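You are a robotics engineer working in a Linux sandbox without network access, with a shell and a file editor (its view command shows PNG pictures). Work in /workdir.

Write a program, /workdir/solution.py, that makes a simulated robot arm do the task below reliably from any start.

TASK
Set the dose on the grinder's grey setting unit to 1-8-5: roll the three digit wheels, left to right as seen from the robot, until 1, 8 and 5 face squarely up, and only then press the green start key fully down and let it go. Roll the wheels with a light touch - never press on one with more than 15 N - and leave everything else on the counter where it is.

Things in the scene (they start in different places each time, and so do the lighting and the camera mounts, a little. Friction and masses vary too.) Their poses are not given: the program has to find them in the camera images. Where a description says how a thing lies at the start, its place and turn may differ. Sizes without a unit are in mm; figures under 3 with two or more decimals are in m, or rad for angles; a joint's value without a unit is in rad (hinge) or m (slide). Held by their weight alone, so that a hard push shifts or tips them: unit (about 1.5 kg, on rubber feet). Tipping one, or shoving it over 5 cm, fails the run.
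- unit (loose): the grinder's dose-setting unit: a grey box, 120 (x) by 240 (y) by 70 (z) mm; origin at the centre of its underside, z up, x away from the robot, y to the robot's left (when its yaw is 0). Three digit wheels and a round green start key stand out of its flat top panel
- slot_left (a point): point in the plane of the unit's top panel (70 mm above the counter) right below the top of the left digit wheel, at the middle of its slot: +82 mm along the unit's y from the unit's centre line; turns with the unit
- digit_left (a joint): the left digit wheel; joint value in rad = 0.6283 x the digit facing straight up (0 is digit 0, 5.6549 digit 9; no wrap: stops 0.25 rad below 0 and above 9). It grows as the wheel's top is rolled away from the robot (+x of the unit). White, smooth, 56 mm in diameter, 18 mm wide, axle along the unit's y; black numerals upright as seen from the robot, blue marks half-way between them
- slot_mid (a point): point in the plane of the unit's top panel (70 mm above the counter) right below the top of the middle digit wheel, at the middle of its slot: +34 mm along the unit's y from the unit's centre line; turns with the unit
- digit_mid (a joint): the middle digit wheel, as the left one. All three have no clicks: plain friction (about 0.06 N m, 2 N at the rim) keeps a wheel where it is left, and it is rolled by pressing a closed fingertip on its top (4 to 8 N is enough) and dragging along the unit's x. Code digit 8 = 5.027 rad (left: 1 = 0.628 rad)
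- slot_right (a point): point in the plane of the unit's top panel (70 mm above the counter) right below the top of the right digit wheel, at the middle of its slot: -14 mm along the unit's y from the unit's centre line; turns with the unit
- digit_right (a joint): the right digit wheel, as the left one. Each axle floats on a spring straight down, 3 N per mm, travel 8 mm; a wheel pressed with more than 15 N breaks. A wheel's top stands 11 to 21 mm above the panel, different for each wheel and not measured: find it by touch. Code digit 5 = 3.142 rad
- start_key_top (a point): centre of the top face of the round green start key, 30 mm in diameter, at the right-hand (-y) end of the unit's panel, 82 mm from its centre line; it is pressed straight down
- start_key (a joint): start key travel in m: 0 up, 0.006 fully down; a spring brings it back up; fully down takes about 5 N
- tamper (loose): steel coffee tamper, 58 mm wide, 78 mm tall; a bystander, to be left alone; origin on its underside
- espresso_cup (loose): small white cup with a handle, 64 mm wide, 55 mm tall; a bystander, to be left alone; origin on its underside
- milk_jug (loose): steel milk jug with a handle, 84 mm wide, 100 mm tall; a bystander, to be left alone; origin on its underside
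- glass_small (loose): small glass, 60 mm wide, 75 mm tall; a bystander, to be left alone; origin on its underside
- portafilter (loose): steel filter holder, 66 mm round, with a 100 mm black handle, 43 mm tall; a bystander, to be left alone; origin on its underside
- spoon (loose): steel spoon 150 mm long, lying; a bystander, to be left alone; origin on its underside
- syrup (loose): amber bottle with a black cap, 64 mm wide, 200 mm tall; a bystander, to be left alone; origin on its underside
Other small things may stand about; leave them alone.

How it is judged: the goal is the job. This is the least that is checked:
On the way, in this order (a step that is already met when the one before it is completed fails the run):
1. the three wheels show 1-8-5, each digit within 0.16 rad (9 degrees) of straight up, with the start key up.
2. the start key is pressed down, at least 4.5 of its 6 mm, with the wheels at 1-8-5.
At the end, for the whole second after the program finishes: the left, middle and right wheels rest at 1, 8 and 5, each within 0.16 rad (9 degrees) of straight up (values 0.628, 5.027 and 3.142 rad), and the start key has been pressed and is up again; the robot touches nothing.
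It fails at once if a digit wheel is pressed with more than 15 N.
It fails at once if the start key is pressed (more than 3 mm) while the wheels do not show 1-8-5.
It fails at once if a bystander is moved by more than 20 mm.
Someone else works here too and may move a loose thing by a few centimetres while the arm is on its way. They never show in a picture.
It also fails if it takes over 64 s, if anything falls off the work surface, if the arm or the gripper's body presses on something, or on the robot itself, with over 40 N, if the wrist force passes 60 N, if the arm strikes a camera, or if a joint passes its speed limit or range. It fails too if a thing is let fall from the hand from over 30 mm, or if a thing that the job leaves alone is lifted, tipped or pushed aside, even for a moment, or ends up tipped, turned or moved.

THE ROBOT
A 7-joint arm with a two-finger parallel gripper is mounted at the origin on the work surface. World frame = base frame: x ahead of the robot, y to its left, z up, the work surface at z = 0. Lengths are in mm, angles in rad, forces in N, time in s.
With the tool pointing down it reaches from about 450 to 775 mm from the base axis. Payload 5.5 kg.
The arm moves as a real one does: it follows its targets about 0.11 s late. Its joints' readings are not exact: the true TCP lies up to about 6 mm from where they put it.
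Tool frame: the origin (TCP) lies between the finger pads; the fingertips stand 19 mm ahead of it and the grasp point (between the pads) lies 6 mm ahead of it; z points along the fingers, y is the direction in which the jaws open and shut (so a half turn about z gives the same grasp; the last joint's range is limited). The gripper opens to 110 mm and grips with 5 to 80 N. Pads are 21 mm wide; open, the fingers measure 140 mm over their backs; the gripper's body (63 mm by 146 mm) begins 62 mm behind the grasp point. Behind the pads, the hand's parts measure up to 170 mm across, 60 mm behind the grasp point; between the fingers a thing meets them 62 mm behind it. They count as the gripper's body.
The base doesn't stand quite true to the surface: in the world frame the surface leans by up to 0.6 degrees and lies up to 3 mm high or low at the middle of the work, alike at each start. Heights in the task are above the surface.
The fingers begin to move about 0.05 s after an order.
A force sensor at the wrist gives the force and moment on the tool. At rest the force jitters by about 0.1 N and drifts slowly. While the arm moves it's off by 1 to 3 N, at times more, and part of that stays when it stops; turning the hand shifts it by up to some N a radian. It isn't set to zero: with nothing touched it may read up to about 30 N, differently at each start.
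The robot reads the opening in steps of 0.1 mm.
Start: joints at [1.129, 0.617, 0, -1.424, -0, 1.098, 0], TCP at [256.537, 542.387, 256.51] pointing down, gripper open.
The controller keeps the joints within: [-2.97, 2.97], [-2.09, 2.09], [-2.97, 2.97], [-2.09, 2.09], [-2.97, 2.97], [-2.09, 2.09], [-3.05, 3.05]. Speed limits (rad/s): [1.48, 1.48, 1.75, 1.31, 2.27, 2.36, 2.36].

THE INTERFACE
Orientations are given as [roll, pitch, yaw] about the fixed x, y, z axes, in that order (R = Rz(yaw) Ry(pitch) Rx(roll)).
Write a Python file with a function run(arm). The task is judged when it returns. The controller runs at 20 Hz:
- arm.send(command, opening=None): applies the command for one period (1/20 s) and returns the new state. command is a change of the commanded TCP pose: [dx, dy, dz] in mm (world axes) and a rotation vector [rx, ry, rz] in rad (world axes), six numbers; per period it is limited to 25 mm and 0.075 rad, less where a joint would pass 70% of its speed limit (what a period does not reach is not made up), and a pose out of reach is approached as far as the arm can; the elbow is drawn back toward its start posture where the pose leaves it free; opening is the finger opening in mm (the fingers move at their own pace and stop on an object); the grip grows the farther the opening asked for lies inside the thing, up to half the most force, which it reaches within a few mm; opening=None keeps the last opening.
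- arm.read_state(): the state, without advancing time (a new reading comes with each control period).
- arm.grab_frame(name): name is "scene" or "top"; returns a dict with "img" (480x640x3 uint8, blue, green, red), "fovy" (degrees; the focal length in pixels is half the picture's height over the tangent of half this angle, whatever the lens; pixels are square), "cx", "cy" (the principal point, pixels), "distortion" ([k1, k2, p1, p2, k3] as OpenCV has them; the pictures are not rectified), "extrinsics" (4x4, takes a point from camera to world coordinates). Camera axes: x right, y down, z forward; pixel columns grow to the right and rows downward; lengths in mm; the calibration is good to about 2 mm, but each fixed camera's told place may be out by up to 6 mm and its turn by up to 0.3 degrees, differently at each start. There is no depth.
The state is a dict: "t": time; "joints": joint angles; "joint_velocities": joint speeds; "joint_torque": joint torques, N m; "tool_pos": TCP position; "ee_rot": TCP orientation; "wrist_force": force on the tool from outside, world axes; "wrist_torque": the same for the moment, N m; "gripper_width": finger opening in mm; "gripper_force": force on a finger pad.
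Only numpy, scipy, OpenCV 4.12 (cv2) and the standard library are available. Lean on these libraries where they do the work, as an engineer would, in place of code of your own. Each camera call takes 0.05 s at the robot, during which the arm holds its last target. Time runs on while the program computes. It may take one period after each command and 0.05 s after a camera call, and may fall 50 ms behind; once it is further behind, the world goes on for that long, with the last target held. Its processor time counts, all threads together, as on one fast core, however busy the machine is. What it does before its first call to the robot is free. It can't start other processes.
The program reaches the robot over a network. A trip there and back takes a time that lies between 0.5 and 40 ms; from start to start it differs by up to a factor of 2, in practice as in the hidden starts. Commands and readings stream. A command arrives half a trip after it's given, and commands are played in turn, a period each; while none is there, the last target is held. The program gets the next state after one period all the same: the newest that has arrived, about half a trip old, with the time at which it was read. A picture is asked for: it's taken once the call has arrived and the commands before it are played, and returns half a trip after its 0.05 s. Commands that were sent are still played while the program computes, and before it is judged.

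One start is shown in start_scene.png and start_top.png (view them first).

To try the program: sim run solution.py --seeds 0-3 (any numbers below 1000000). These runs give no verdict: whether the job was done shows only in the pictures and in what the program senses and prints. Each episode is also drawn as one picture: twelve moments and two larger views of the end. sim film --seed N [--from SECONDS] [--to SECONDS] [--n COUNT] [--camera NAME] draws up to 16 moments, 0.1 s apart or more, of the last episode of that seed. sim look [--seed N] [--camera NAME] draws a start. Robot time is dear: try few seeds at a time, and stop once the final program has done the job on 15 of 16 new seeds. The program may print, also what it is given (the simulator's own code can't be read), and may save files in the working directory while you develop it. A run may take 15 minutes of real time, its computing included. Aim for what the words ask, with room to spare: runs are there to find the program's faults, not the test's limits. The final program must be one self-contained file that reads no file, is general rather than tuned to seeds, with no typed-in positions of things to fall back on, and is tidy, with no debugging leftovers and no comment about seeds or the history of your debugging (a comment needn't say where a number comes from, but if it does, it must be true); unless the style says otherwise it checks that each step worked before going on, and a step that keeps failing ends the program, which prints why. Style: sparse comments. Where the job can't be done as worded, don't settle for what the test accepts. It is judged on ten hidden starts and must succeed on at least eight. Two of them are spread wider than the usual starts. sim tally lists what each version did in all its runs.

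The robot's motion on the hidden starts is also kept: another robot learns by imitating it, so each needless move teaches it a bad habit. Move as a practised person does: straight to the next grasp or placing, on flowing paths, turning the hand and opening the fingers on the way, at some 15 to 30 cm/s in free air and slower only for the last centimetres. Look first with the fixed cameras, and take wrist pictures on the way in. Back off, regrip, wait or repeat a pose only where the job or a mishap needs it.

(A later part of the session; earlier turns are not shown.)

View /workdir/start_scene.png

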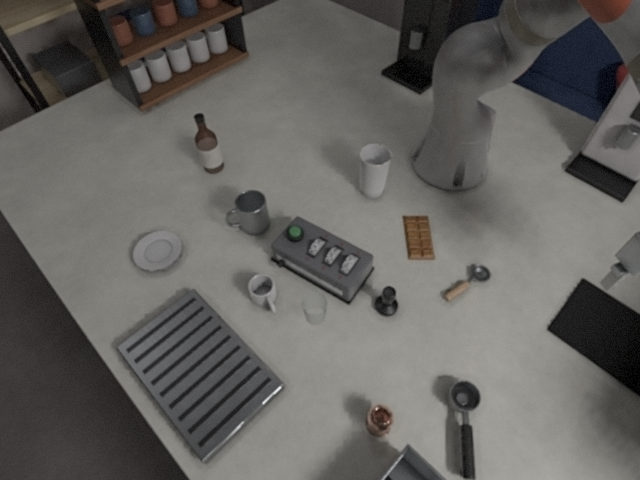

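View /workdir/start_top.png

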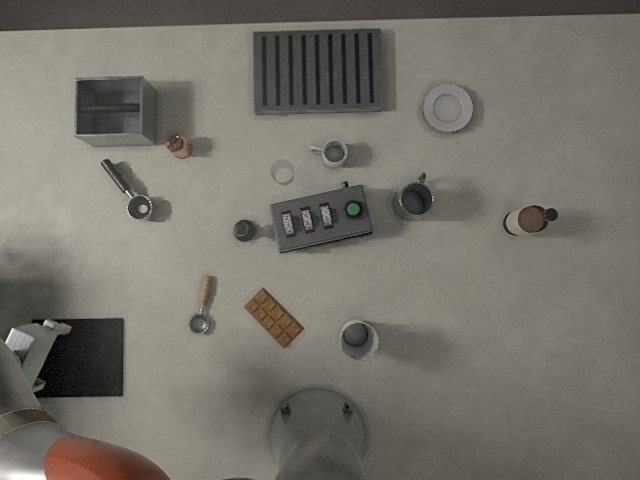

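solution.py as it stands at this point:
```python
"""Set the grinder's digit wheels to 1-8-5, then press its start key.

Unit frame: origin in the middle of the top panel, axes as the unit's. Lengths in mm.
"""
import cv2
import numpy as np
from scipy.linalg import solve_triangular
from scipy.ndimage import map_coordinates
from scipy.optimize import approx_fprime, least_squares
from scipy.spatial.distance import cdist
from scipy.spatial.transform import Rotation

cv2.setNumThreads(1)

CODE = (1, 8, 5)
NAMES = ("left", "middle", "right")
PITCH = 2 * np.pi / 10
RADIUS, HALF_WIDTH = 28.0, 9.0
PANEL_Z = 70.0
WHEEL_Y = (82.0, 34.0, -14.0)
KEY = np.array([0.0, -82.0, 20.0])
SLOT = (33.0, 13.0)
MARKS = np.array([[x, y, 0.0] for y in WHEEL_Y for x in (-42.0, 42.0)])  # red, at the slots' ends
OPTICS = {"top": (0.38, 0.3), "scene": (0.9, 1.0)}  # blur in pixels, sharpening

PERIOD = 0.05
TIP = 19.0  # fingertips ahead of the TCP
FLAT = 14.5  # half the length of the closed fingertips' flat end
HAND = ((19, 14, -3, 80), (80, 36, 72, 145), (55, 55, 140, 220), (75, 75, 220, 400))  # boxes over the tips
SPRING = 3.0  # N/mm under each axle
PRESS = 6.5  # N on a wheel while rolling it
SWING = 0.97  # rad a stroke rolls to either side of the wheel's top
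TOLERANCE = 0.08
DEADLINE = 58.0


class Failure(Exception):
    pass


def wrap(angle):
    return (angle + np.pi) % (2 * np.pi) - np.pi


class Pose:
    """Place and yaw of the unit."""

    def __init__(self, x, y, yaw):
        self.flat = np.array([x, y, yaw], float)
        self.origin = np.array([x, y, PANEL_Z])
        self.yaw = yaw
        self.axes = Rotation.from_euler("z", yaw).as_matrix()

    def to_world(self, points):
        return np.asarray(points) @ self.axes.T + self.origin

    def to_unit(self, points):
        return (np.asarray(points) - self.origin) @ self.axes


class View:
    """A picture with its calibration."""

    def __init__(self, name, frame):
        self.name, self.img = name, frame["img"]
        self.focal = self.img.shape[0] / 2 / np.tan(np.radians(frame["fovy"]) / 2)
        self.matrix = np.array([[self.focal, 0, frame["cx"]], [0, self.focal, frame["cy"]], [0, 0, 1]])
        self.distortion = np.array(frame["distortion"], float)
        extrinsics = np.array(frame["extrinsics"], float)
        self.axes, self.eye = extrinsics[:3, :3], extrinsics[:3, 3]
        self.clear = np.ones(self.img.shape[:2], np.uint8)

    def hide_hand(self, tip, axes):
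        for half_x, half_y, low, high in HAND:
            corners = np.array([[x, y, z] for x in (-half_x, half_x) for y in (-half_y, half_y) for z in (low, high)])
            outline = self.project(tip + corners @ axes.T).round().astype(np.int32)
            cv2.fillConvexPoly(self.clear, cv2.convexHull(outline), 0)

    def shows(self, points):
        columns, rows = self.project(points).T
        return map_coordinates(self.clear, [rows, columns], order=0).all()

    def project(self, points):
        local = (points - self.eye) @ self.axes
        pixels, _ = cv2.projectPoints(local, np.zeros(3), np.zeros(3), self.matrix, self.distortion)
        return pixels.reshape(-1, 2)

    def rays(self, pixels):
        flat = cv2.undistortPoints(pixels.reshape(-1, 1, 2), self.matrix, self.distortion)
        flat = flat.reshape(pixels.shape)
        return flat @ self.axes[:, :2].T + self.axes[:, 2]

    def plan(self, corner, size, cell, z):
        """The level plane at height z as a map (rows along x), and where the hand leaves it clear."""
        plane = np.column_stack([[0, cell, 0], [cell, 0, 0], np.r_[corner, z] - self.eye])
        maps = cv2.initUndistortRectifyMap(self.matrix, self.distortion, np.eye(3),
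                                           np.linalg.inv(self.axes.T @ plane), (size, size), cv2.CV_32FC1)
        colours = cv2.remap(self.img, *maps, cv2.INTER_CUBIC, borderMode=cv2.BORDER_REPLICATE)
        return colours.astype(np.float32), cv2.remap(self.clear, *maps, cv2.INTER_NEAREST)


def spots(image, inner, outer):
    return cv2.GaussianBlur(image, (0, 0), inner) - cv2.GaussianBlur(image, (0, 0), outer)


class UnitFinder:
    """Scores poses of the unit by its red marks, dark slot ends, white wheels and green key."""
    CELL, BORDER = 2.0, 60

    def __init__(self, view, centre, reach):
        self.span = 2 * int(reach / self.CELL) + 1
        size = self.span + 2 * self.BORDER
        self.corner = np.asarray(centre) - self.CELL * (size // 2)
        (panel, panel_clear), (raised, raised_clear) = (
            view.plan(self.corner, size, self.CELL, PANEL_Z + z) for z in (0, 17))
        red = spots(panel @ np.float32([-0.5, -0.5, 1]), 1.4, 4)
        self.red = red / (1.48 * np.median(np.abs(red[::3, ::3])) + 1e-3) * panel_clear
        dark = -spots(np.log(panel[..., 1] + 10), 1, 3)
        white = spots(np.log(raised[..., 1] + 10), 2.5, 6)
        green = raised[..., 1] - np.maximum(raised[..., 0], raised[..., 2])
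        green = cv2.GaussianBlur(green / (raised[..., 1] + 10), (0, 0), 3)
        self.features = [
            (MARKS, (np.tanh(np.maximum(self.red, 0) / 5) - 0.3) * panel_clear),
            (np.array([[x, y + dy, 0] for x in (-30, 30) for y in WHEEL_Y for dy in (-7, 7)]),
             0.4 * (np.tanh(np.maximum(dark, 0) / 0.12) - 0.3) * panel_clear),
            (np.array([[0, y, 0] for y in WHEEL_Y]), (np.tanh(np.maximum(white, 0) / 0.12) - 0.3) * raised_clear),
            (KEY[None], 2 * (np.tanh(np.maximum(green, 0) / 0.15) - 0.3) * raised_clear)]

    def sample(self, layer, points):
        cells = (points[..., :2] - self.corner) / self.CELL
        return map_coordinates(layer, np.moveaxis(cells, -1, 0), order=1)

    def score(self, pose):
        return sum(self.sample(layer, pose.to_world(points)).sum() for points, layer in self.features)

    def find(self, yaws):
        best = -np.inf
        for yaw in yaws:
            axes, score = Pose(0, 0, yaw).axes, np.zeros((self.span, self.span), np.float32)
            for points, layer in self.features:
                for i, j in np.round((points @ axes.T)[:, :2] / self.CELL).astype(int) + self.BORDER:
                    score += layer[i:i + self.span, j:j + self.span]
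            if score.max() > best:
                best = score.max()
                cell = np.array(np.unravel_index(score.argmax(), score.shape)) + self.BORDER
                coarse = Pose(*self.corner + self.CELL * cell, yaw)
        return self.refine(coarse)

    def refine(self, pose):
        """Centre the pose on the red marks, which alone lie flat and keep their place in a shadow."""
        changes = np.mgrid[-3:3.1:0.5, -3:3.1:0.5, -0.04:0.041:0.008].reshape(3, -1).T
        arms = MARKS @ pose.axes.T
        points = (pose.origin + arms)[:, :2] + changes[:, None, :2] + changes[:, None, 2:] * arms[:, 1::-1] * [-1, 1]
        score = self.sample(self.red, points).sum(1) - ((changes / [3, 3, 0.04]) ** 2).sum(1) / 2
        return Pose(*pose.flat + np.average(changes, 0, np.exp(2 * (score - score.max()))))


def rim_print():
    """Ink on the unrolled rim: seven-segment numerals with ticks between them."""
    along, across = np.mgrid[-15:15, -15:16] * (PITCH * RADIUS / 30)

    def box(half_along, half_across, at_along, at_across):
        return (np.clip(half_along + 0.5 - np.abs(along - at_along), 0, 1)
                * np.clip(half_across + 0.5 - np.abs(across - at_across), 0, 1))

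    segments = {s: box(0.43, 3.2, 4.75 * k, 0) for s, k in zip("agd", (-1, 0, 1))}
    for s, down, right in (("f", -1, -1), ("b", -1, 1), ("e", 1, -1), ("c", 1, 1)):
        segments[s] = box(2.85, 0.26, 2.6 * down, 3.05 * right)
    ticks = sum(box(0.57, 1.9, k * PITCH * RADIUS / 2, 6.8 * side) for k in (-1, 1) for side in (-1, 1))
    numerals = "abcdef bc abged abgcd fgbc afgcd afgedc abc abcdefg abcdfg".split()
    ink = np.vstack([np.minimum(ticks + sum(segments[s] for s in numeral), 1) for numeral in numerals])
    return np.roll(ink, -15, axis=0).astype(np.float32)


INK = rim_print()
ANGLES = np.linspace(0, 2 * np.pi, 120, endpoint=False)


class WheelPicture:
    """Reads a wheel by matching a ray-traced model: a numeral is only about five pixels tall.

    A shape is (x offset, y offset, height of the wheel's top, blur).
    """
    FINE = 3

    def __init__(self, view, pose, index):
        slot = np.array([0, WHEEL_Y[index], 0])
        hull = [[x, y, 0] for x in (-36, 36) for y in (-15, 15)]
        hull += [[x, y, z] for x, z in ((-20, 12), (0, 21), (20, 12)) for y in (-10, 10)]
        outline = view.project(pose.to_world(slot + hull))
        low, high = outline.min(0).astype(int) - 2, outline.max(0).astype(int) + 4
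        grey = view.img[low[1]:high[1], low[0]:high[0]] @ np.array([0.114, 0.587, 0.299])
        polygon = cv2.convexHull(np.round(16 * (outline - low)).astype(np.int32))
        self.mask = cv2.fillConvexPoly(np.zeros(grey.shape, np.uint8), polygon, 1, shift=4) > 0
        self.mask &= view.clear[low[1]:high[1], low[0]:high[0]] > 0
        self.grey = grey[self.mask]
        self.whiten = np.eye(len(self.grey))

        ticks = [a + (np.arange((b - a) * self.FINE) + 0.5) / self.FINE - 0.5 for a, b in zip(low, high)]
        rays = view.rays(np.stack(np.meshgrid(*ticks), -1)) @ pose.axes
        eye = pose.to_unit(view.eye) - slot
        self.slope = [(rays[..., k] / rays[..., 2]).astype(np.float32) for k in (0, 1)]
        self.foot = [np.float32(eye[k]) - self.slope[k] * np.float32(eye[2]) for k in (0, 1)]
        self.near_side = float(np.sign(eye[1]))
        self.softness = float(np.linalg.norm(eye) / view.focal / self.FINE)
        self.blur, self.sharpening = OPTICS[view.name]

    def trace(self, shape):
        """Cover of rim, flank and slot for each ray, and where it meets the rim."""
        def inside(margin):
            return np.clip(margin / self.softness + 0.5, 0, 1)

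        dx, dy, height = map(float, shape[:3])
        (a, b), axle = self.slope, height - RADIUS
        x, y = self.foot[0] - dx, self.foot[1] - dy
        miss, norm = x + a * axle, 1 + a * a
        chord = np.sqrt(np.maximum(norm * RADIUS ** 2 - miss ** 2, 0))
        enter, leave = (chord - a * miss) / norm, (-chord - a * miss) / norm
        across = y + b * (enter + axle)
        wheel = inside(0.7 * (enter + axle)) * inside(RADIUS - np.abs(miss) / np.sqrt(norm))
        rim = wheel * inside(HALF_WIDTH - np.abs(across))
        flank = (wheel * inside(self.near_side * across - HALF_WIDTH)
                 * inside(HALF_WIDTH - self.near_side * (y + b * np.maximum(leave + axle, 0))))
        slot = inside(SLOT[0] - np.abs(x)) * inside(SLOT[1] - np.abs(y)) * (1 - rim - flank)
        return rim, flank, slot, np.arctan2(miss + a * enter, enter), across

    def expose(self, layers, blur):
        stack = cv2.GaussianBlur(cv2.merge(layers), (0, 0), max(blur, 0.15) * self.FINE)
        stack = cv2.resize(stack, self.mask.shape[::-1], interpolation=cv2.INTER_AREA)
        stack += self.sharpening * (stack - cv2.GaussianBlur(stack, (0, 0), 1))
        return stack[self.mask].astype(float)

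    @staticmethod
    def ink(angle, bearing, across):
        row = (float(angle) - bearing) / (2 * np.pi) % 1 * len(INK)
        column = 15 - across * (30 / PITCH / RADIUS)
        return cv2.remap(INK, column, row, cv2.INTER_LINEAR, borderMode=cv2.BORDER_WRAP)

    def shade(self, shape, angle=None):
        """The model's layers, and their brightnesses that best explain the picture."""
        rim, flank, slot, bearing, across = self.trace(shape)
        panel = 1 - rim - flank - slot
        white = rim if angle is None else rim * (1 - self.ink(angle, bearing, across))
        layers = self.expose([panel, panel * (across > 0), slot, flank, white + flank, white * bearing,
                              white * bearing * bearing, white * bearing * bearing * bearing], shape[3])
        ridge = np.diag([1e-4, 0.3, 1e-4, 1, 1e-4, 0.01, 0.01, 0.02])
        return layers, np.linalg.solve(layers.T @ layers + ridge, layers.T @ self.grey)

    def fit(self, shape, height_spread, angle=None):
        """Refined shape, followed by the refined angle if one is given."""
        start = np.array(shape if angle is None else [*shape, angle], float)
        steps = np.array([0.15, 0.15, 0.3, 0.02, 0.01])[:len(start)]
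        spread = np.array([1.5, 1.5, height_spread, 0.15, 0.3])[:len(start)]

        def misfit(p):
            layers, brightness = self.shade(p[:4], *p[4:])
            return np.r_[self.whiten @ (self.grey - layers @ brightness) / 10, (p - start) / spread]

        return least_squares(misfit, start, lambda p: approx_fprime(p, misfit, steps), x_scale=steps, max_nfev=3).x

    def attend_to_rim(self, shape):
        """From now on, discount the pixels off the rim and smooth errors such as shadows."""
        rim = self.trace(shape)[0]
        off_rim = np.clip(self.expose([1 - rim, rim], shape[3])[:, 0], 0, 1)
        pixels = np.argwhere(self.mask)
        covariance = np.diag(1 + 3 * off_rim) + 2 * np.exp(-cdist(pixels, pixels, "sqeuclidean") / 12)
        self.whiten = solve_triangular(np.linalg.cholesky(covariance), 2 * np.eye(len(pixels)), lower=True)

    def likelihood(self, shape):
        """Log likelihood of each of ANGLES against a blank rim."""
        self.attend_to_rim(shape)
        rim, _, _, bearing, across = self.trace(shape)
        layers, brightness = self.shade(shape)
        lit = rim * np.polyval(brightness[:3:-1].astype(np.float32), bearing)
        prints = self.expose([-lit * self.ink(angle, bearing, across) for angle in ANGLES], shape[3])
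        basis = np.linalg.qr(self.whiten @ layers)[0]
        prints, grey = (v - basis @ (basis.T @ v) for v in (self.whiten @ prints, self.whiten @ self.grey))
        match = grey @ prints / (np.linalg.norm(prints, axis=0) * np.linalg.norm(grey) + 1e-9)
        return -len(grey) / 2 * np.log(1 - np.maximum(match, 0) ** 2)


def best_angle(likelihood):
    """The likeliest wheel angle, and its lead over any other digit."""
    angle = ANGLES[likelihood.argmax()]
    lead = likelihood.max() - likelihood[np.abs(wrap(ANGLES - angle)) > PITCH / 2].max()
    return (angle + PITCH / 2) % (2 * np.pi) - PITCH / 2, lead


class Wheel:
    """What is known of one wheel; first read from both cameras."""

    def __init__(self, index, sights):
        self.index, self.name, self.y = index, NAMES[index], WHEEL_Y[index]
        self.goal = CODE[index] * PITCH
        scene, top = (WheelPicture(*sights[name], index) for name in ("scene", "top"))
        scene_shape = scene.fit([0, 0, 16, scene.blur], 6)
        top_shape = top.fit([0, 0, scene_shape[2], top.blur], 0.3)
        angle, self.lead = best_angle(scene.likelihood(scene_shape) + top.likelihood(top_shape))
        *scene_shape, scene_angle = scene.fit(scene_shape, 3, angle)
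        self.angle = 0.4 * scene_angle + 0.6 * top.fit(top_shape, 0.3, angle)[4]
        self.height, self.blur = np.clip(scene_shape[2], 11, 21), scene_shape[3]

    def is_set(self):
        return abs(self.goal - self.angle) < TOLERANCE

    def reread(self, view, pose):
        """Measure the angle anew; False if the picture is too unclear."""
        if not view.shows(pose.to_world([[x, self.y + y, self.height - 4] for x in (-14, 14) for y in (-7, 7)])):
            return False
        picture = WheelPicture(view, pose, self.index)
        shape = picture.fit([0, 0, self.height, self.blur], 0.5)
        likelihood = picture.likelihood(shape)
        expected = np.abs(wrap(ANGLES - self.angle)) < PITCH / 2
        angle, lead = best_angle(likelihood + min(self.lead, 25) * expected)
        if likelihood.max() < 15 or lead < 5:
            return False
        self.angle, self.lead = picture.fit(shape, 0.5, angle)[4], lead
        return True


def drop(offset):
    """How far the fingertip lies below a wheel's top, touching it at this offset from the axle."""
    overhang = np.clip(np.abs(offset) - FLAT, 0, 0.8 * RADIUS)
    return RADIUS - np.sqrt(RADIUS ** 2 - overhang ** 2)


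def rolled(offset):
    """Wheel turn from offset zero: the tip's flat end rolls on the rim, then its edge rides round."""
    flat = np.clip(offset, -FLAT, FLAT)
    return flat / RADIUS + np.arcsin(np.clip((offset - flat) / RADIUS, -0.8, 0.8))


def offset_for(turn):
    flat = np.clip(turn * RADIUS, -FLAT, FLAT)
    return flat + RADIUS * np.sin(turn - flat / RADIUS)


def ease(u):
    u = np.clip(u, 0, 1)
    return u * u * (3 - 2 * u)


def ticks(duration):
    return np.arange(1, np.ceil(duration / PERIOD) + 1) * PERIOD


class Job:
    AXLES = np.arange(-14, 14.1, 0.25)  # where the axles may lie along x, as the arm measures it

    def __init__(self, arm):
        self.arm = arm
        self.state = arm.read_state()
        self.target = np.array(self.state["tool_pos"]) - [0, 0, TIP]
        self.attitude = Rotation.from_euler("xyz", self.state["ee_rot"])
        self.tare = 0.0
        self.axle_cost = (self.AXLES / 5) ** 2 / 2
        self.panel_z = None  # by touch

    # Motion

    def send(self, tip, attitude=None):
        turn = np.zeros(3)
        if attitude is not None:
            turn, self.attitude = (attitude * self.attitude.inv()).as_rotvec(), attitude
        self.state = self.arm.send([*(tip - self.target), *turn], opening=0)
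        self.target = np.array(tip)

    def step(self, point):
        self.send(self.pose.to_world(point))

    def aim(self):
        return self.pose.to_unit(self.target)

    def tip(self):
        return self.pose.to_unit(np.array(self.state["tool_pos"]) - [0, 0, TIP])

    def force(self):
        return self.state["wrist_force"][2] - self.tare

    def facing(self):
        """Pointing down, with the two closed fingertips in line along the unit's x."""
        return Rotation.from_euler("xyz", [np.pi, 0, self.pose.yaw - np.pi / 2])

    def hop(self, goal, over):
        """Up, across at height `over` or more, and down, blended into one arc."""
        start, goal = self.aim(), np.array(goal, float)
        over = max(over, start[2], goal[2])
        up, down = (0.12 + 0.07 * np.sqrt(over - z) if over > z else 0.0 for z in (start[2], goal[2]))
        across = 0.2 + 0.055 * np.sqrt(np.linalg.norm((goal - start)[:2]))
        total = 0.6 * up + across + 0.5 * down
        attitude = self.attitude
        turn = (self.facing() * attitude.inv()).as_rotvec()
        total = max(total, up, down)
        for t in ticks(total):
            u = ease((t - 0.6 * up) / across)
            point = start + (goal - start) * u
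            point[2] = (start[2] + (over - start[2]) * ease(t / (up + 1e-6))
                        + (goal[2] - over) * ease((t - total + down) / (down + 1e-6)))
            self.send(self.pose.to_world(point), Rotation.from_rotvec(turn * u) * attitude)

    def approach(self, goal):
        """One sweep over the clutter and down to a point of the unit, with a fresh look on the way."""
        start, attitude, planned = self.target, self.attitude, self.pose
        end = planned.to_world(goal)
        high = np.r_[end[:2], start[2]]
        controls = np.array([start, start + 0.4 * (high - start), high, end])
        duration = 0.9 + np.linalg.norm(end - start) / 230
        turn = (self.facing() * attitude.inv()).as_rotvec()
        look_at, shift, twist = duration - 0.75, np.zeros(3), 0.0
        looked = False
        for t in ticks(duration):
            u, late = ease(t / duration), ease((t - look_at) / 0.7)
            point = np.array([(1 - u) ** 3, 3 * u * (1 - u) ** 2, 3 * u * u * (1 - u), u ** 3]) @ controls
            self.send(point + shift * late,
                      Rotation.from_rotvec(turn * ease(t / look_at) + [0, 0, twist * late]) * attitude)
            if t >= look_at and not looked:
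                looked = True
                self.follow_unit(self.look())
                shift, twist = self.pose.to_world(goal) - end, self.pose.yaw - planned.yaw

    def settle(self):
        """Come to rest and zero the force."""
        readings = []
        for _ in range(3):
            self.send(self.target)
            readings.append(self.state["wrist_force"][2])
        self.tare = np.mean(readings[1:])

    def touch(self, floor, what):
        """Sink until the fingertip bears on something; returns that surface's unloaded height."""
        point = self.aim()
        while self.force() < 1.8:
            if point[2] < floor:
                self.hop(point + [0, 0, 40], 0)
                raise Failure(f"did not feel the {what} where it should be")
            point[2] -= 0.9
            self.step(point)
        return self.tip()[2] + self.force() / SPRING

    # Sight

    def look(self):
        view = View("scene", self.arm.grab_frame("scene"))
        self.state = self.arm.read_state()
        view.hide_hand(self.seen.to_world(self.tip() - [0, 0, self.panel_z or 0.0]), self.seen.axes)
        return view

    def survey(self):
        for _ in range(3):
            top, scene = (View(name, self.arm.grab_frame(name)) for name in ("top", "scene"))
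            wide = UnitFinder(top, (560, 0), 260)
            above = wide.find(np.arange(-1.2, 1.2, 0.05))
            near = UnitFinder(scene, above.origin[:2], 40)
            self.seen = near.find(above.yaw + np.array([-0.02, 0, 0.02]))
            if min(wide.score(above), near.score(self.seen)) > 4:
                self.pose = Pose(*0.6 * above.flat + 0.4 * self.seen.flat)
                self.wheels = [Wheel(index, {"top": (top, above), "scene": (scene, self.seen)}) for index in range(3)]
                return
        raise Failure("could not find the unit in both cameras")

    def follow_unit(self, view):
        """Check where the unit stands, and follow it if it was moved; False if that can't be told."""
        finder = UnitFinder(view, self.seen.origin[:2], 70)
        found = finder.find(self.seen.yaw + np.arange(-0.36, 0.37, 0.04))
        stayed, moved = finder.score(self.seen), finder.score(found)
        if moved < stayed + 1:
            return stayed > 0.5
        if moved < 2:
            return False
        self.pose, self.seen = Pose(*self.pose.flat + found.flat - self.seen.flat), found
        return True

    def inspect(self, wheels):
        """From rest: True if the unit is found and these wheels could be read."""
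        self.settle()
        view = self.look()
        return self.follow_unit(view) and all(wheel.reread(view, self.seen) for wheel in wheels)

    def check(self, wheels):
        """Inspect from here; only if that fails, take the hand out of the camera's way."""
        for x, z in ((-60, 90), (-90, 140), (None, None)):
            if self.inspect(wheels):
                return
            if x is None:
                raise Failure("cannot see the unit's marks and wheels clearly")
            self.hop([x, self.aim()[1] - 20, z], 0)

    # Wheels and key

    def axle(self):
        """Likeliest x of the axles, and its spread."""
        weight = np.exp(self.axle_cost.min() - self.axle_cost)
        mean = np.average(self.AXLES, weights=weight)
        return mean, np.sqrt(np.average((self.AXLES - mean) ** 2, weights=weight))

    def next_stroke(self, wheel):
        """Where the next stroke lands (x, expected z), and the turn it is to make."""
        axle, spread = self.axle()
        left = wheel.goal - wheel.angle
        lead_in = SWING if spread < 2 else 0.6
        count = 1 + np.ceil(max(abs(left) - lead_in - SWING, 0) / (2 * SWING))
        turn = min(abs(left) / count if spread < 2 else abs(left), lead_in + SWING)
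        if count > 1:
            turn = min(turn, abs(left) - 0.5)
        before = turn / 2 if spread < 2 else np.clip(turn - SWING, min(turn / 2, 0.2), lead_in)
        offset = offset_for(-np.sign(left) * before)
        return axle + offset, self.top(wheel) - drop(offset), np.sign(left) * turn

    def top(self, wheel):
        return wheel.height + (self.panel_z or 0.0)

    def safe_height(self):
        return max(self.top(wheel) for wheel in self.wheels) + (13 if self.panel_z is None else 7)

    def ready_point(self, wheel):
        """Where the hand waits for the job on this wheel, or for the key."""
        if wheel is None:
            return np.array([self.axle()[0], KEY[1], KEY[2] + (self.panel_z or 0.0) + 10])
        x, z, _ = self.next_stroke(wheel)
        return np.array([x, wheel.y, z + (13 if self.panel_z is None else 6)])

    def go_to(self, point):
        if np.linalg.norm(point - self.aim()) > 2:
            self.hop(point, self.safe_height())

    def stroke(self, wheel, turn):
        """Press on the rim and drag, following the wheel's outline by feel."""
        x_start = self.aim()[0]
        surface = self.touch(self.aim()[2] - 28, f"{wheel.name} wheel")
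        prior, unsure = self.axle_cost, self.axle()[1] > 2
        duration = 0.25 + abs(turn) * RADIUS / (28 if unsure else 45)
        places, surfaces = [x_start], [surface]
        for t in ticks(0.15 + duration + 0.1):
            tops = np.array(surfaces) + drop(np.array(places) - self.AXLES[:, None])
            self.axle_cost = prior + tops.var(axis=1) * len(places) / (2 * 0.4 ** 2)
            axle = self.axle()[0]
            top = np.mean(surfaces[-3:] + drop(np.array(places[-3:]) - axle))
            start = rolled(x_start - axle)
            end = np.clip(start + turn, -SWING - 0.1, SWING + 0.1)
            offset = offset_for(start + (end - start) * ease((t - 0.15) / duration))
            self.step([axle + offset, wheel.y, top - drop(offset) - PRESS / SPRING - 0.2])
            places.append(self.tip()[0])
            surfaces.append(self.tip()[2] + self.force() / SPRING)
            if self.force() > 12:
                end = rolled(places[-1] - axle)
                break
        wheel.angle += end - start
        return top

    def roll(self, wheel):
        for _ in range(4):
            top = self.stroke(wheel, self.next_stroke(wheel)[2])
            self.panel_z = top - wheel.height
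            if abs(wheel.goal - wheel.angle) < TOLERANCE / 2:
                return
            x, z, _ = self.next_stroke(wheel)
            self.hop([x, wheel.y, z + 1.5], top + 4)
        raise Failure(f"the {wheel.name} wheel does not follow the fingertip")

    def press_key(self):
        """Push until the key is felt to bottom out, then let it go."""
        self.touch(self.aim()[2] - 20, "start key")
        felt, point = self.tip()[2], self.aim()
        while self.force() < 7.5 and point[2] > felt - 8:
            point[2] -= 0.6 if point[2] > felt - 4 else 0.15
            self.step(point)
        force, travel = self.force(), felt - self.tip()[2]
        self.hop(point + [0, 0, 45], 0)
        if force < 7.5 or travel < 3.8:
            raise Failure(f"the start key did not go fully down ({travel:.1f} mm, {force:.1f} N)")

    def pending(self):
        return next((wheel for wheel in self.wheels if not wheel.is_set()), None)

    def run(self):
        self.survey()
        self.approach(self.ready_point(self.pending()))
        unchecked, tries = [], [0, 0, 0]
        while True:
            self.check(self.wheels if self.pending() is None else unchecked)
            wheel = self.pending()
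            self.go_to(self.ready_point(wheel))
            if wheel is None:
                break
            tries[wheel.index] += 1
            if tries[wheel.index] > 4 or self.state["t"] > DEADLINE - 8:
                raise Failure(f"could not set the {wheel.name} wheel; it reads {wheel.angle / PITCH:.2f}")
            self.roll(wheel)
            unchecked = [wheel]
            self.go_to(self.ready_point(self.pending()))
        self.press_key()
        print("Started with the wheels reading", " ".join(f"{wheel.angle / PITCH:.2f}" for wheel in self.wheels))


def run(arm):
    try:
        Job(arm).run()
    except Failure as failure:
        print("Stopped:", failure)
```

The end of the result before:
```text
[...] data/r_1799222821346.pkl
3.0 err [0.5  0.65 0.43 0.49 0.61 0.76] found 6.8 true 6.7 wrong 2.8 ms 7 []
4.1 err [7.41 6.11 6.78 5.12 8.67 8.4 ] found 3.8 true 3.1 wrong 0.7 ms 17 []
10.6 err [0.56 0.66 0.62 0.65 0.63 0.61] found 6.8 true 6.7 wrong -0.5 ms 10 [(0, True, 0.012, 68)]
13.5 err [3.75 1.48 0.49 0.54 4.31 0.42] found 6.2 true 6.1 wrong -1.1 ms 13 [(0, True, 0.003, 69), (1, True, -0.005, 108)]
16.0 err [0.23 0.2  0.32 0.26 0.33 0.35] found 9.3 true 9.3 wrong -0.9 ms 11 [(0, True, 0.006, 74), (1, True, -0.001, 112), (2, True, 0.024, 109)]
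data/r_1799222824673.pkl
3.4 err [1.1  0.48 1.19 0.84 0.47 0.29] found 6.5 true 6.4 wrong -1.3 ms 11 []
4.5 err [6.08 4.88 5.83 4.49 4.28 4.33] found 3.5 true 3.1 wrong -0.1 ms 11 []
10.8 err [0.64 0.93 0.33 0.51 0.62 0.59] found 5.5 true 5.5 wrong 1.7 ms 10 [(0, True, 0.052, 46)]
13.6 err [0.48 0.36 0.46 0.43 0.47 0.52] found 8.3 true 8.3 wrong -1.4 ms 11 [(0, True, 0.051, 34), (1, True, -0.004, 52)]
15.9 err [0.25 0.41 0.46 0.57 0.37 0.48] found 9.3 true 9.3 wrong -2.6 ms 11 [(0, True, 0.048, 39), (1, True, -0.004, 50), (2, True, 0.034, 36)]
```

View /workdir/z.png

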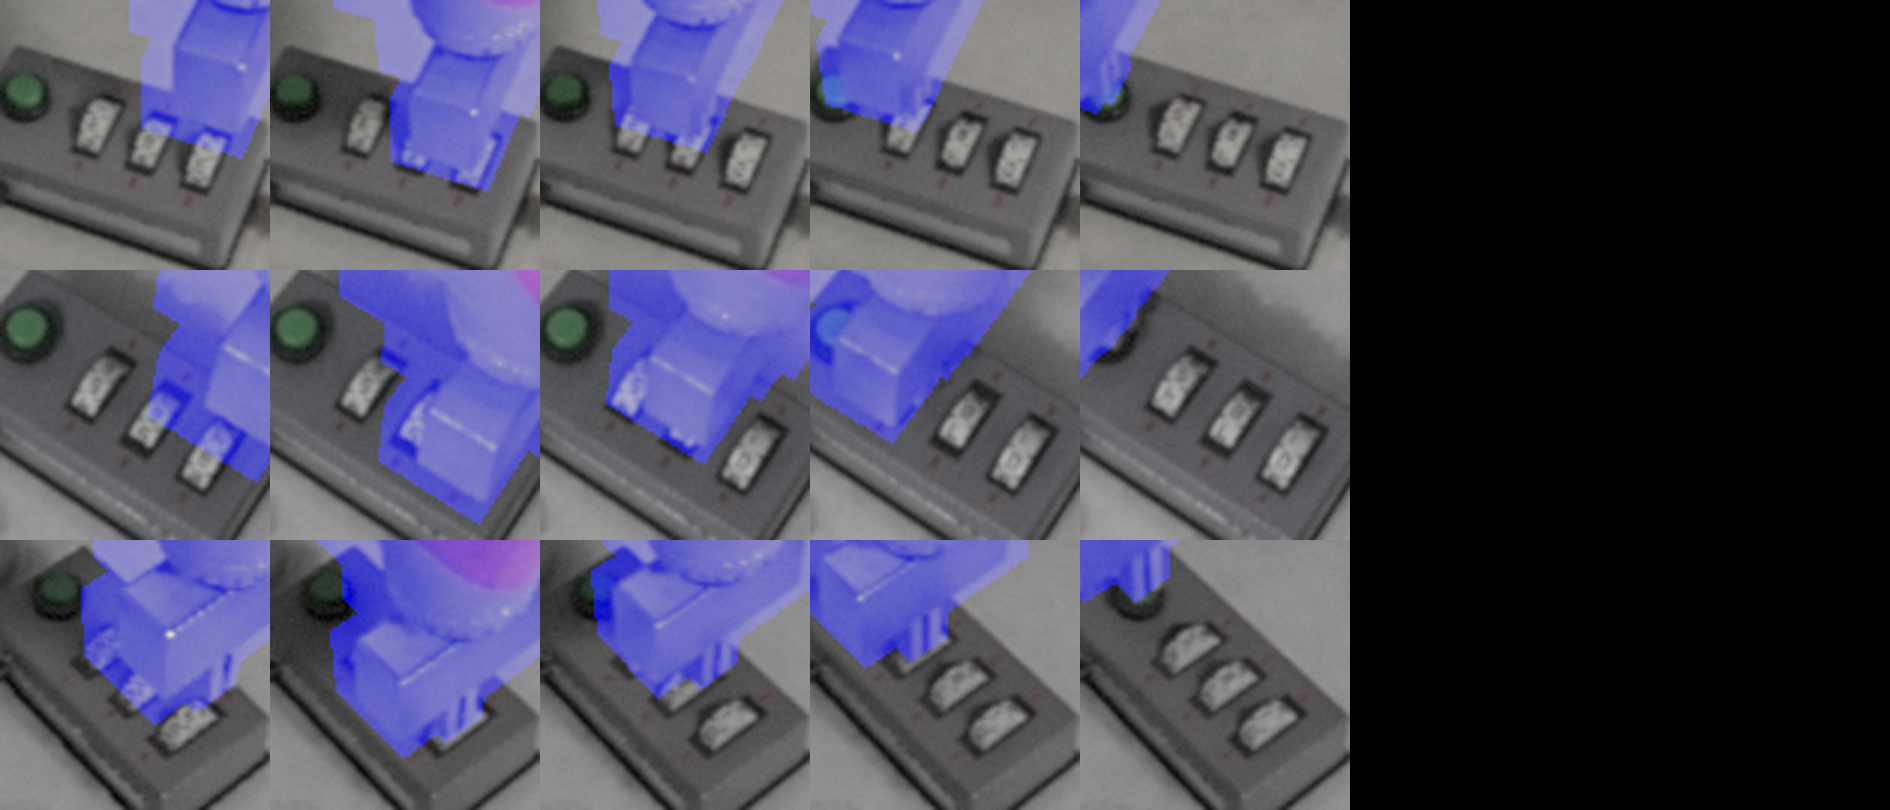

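```bash
cd /workdir; python3 - <<'E'
s=open('solution.py').read()
def sub(a,b,new):
    global s
    i=s.index(a);j=s.index(b,i);s=s[:i]+new+s[j:]
def rep(a,b):
    global s
    assert s.count(a)==1,(a,s.count(a));s=s.replace(a,b)
rep("((19, 14, -3, 80), (80, 36, 72, 145), (55, 55, 140, 220), (75, 75, 220, 400))  # boxes over the tips","((18, 13, -2, 80), (77, 34, 73, 140), (42, 42, 140, 230), (62, 62, 230, 400))  # half x, half y, z from, to")
rep("        self.height, self.blur = np.clip(scene_shape[2], 11, 21), scene_shape[3]\n","        self.height, self.blur = np.clip(scene_shape[2], 11, 21), scene_shape[3]\n        self.checked, self.tries = False, 0\n")
rep('''        """Measure the angle anew; False if the picture is too unclear."""''','''        """Measure the angle anew, if the picture is clear enough."""''')
rep('''for y in (-7, 7)])):
            return False''','''for y in (-7, 7)])):
            return''')
rep('''        if likelihood.max() < 15 or lead < 5:
            return False
        self.angle, self.lead = picture.fit(shape, 0.5, angle)[4], lead
        return True
''','''        if likelihood.max() > 20 and lead > 6:
            self.angle, self.lead, self.checked = picture.fit(shape, 0.5, angle)[4], lead, True
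''')
rep('''            if min(wide.score(above), near.score(self.seen)) > 4:
''','''            self.quality = near.score(self.seen)
            if min(wide.score(above), self.quality) > 6:
''')
sub("        stayed, moved =","    # Wheels and key",'''        stayed, moved = finder.score(self.seen), finder.score(found)
        if moved > max(stayed + 1.5, 2.5) or moved > self.quality + 0.5:
            self.pose, self.seen = Pose(*self.pose.flat + found.flat - self.seen.flat), found
            self.axle_cost = ((self.AXLES - self.axle()[0]) / 5) ** 2 / 2
            self.quality = stayed = moved
        return stayed > max(moved - 1.5, 0.5) and self.quality > 4.5

    def inspect(self):
        """Confirm the unit's place and read the finished wheels; all three before the key is due.

        The hand leaves its place only if it hides what must be seen.
        """
        for retreat in (None, (-60, 90), (-90, 140)):
            if retreat:
                self.hop([retreat[0], self.aim()[1] - 20, retreat[1]], 0)
            self.settle()
            view = self.look()
            if self.follow_unit(view):
                for wheel in self.wheels:
                    if not wheel.is_set():
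                        break
                    if not wheel.checked:
                        wheel.reread(view, self.seen)
                if self.pending() or all(wheel.checked for wheel in self.wheels):
                    return
        raise Failure("cannot see the unit and its wheels clearly")

''')
rep('''    def roll(self, wheel):
''','''    def roll(self, wheel):
        wheel.checked, wheel.tries = False, wheel.tries + 1
        if wheel.tries > 4 or self.state["t"] > DEADLINE:
            self.give_up(f"could not set the {wheel.name} wheel; it reads {wheel.angle / PITCH:.2f}")
''')
rep("DEADLINE = 58.0","DEADLINE = 52.0  # s, for the start of the last try")
rep('''        raise Failure(f"the {wheel.name} wheel does not follow the fingertip")''','''        self.give_up(f"the {wheel.name} wheel does not follow the fingertip")''')
rep('''                self.hop(point + [0, 0, 40], 0)
                raise Failure(f"did not feel''','''                self.give_up(f"did not feel''')
rep('''    def settle(self):''','''    def give_up(self, reason):
        self.hop(self.aim() + [0, 0, 40], 0)
        raise Failure(reason)

    def settle(self):''')
sub("        unchecked, tries","        self.press_key()",'''        while True:
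            self.inspect()
            wheel = self.pending()
            self.go_to(self.ready_point(wheel))
            if wheel is None:
                break
            self.roll(wheel)
            self.go_to(self.ready_point(self.pending()))
''')
open('solution.py','w').write(s)
w=open('dev/wrap.txt').read()
w=w.replace("(r,int(s.in_sight(a[0],MARKS).sum()),s.seen","(r,s.quality,s.seen").replace("(s.name,r,s.angle","(s.name,s.checked,s.angle").replace("r=g(s,*a);print('%.2f'%J[0].state['t'],name,show(s,a,r,pre,n))","r=g(s,*a);x=show(s,a,r,pre,n);x and print('%.2f'%J[0].state['t'],name,x)")
w=w.replace("    try:j.run()\n","""    if FAKE:
        sv=Job.survey
        def fake(s):
            sv(s);d=np.array(FAKE[:3]);s.pose=Pose(*s.pose.flat+d);s.seen=Pose(*s.seen.flat+d)
        Job.survey=fake
        if FAKE[3]:
            fu=Job.follow_unit;c=[0]
            def skip(s,v):
                c[0]+=1;return c[0]==1 or fu(s,v)
            Job.follow_unit=skip
    if BIAS:
        sv2=Job.survey
        def bias(s):
            sv2(s);s.pose=Pose(*s.pose.to_world([*BIAS,0])[:2],s.pose.yaw)
        Job.survey=bias
    try:
        j.run();j.hop(j.aim()+[0,-110,90],0);j.settle()
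        v=View('top',j.arm.grab_frame('top'));p=UnitFinder(v,j.pose.origin[:2],40).find(j.pose.yaw+np.array([-.02,0,.02]));o=[]
        for w in j.wheels:
            P=WheelPicture(v,p,w.index);sh=P.fit([0,0,w.height,P.blur],.3);a,l=best_angle(P.likelihood(sh));o.append('%.3f (%.0f)'%(P.fit(sh,.3,a)[4]-w.goal,l))
        print('TOP CHECK',o)
""")
open('dev/wrap.txt','w').write(w)
E
cat > dev/mk.sh <<'E'
(cat solution.py; echo "EXTRA=0;FAKE=${1:-None};BIAS=${2:-None}"; cat dev/wrap.txt) > dev/w_sol.py
E
sh dev/mk.sh; sim run dev/w_sol.py --seeds 135; sim run dev/w_sol.py --seeds 156;  sim run dev/w_sol.py --seeds 4-7
```

```text
seed 135: ran (21.02 s, 0.45 s of it while the program computed)
  peaks (forces smoothed over 0.04 s; joint_speed as a share of its limit): {'wrist_N': 11.86, 'joint_speed': 0.51}
  printed:
    0.00 survey (array([595.  ,  48.48,   0.65]), array([598.55,  54.92,   0.66]), [[4.33, 114.56, 13.66], [5.06, 128.19, 15.86], [5.35, 80.92, 13.73]])
    7.43 stroke left turn -1.57 dz -9.1 axle [-3.    0.42] F max 7.7 min 5.4
    9.38 stroke left turn -0.52 dz -8.8 axle [-3.    0.42] F max 6.9 min 6.0
    10.55 reread left True err 0.061 (exp 0.000) lead 69
    12.60 stroke middle turn 1.85 dz -7.2 axle [-2.81  0.23] F max 8.3 min 5.1
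    13.77 reread middle True err 0.064 (exp 0.000) lead 9
    14.97 stroke right turn -0.22 dz -7.2 axle [-2.81  0.23] F max 6.7 min 5.7
    16.13 reread right True err 0.011 (exp 0.000) lead 70
    18.13 press_key F max 12.5 min -0.7
    Started with the wheels reading 1.10 8.10 5.02
    TOP CHECK ['-0.003 (39)', '0.015 (37)', '-0.008 (65)']
    file 1799223308
seed 135 drawn, picture: /workdir/pics/film_9_135.png
1 run
seed 156: ran (19.73 s, 0.43 s of it while the program computed)
  peaks (forces smoothed over 0.04 s; joint_speed as a share of its limit): {'wrist_N': 11.02, 'joint_speed': 0.41}
  printed:
    0.00 survey (array([ 547.18, -161.61,   -0.66]), array([ 546.3 , -162.11,   -0.66]), [[2.77, 93.15, 16.9], [5.36, 82.59, 15.05], [3.54, 108.03, 11.34]])
    7.68 stroke left turn -1.11 dz -5.3 axle [-5.03  1.29] F max 7.7 min 5.9
    8.85 reread left True err 0.052 (exp 0.000) lead 42
    10.85 stroke middle turn 1.66 dz -5.2 axle [-7.42  0.41] F max 6.9 min 4.4
    12.12 reread middle True err 0.046 (exp 0.000) lead 49
    13.72 stroke right turn 0.92 dz -5.1 axle [-7.42  0.41] F max 7.2 min 6.2
    14.88 reread right True err -0.052 (exp 0.000) lead 27
    16.83 press_key F max 12.3 min -0.7
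    Started with the wheels reading 1.08 8.07 4.92
    TOP CHECK ['0.006 (55)', '0.009 (27)', '-0.024 (32)']
    file 1799223341
seed 156 drawn, picture: /workdir/pics/film_10_156.png
1 run
seed 4: ran (21.7 s, 0.81 s of it while the program computed)
  peaks (forces smoothed over 0.04 s; joint_speed as a share of its limit): {'wrist_N': 12.95, 'joint_speed': 0.38}
  printed:
    0.00 survey (array([559.07, -60.45,  -0.61]), array([560.33, -60.23,  -0.6 ]), [[4.45, 124.31, 20.17], [5.67, 101.21, 15.18], [3.89, 75.15, 17.23]])
    8.03 stroke left turn -1.57 dz -6.4 axle [3.76 0.29] F max 7.0 min 5.8
    10.07 stroke left turn -0.63 dz -6.2 axle [3.76 0.29] F max 6.8 min 5.8
    11.24 reread left True err 0.025 (exp 0.000) lead 53
    13.21 stroke middle turn 1.47 dz -5.9 axle [3.57 0.27] F max 7.3 min 4.9
    14.43 reread middle True err 0.056 (exp 0.000) lead 49
    15.88 stroke right turn 0.70 dz -4.9 axle [3.57 0.27] F max 7.1 min 6.3
    17.00 reread right True err 0.016 (exp 0.000) lead 35
    18.72 press_key F max 13.6 min -0.7
    Started with the wheels reading 1.04 8.09 5.02
    TOP CHECK ['-0.013 (29)', '0.016 (38)', '-0.029 (40)']
    file 1799223379
seed 5: ran (21.03 s, 0.61 s of it while the program computed)
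  peaks (forces smoothed over 0.04 s; joint_speed as a share of its limit): {'wrist_N': 12.61, 'joint_speed': 0.4}
  printed:
    0.00 survey (array([511.46, -62.03,   0.02]), array([513.26, -63.58,   0.02]), [[3.52, 85.63, 13.88], [5.35, 106.58, 18.5], [3.58, 169.19, 14.21]])
    7.11 stroke left turn -1.08 dz -5.6 axle [-1.25  0.73] F max 7.2 min 5.8
    9.06 stroke left turn -0.50 dz -5.6 axle [-1.25  0.73] F max 6.7 min 6.2
    10.22 reread left True err 0.052 (exp 0.000) lead 96
    12.30 stroke middle turn 1.67 dz -5.5 axle [-2.63  0.38] F max 7.4 min 4.9
    13.52 reread middle True err 0.048 (exp 0.000) lead 62
    15.12 stroke right turn 0.89 dz -5.1 axle [-2.63  0.38] F max 7.2 min 6.3
    16.28 reread right True err 0.001 (exp 0.000) lead 67
    18.15 press_key F max 13.2 min -1.1
    Started with the wheels reading 1.08 8.08 5.00
    TOP CHECK ['0.007 (32)', '0.049 (17)', '-0.025 (13)']
    file 1799223379
seed 6: ran (18.78 s, 0.81 s of it while the program computed)
  peaks (forces smoothed over 0.04 s; joint_speed as a share of its limit): {'wrist_N': 12.29, 'joint_speed': 0.35}
  printed:
    0.00 survey (array([639.91,  74.39,  -0.28]), array([644.66,  76.53,  -0.28]), [[3.31, 166.59, 15.23], [6.35, 167.47, 18.86], [4.77, 87.76, 13.55]])
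    7.59 stroke left turn -1.45 dz -6.7 axle [0.69 0.37] F max 7.0 min 5.6
    8.75 reread left True err 0.017 (exp 0.000) lead 65
    10.43 stroke middle turn 1.04 dz -5.8 axle [0.69 0.37] F max 7.4 min 5.6
    11.60 reread middle True err -0.004 (exp 0.000) lead 88
    12.83 stroke right turn 0.15 dz -6.7 axle [0.69 0.37] F max 7.0 min 6.2
    14.00 reread right True err 0.032 (exp 0.000) lead 78
    15.88 press_key F max 12.9 min -1.2
    Started with the wheels reading 1.03 7.99 5.05
    TOP CHECK ['-0.021 (56)', '-0.026 (16)', '-0.019 (3)']
    file 1799223376
seed 7: ran (20.61 s, 0.93 s of it while the program computed)
  peaks (forces smoothed over 0.04 s; joint_speed as a share of its limit): {'wrist_N': 12.57, 'joint_speed': 0.33}
  printed:
    0.00 survey (array([600.14, 151.45,  -0.41]), array([600.14, 154.68,  -0.41]), [[2.44, 127.42, 11.98], [4.82, 123.66, 12.9], [5.92, 158.95, 11.0]])
    6.83 stroke left turn -0.90 dz -7.3 axle [3.49 0.73] F max 7.2 min 4.7
    7.95 reread left True err 0.001 (exp 0.000) lead 111
    9.63 stroke middle turn 1.00 dz -6.1 axle [3.48 0.73] F max 7.2 min 6.0
    11.83 stroke middle turn 1.00 dz -6.0 axle [3.48 0.73] F max 6.9 min 5.9
    13.00 reread middle True err 0.011 (exp 0.000) lead 60
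    14.53 stroke right turn -0.58 dz -7.4 axle [3.48 0.73] F max 6.8 min 5.8
    15.70 reread right True err 0.048 (exp 0.000) lead 106
    17.69 press_key F max 13.4 min -1.4
    Started with the wheels reading 1.00 8.02 5.08
    TOP CHECK ['-0.009 (68)', '-0.032 (26)', '0.003 (48)']
    file 1799223380
seed 4 drawn, picture: /workdir/pics/film_14_4.png
seed 5 drawn, picture: /workdir/pics/film_14_5.png
seed 6 drawn, picture: /workdir/pics/film_14_6.png
seed 7 drawn, picture: /workdir/pics/film_14_7.png
4 run
```

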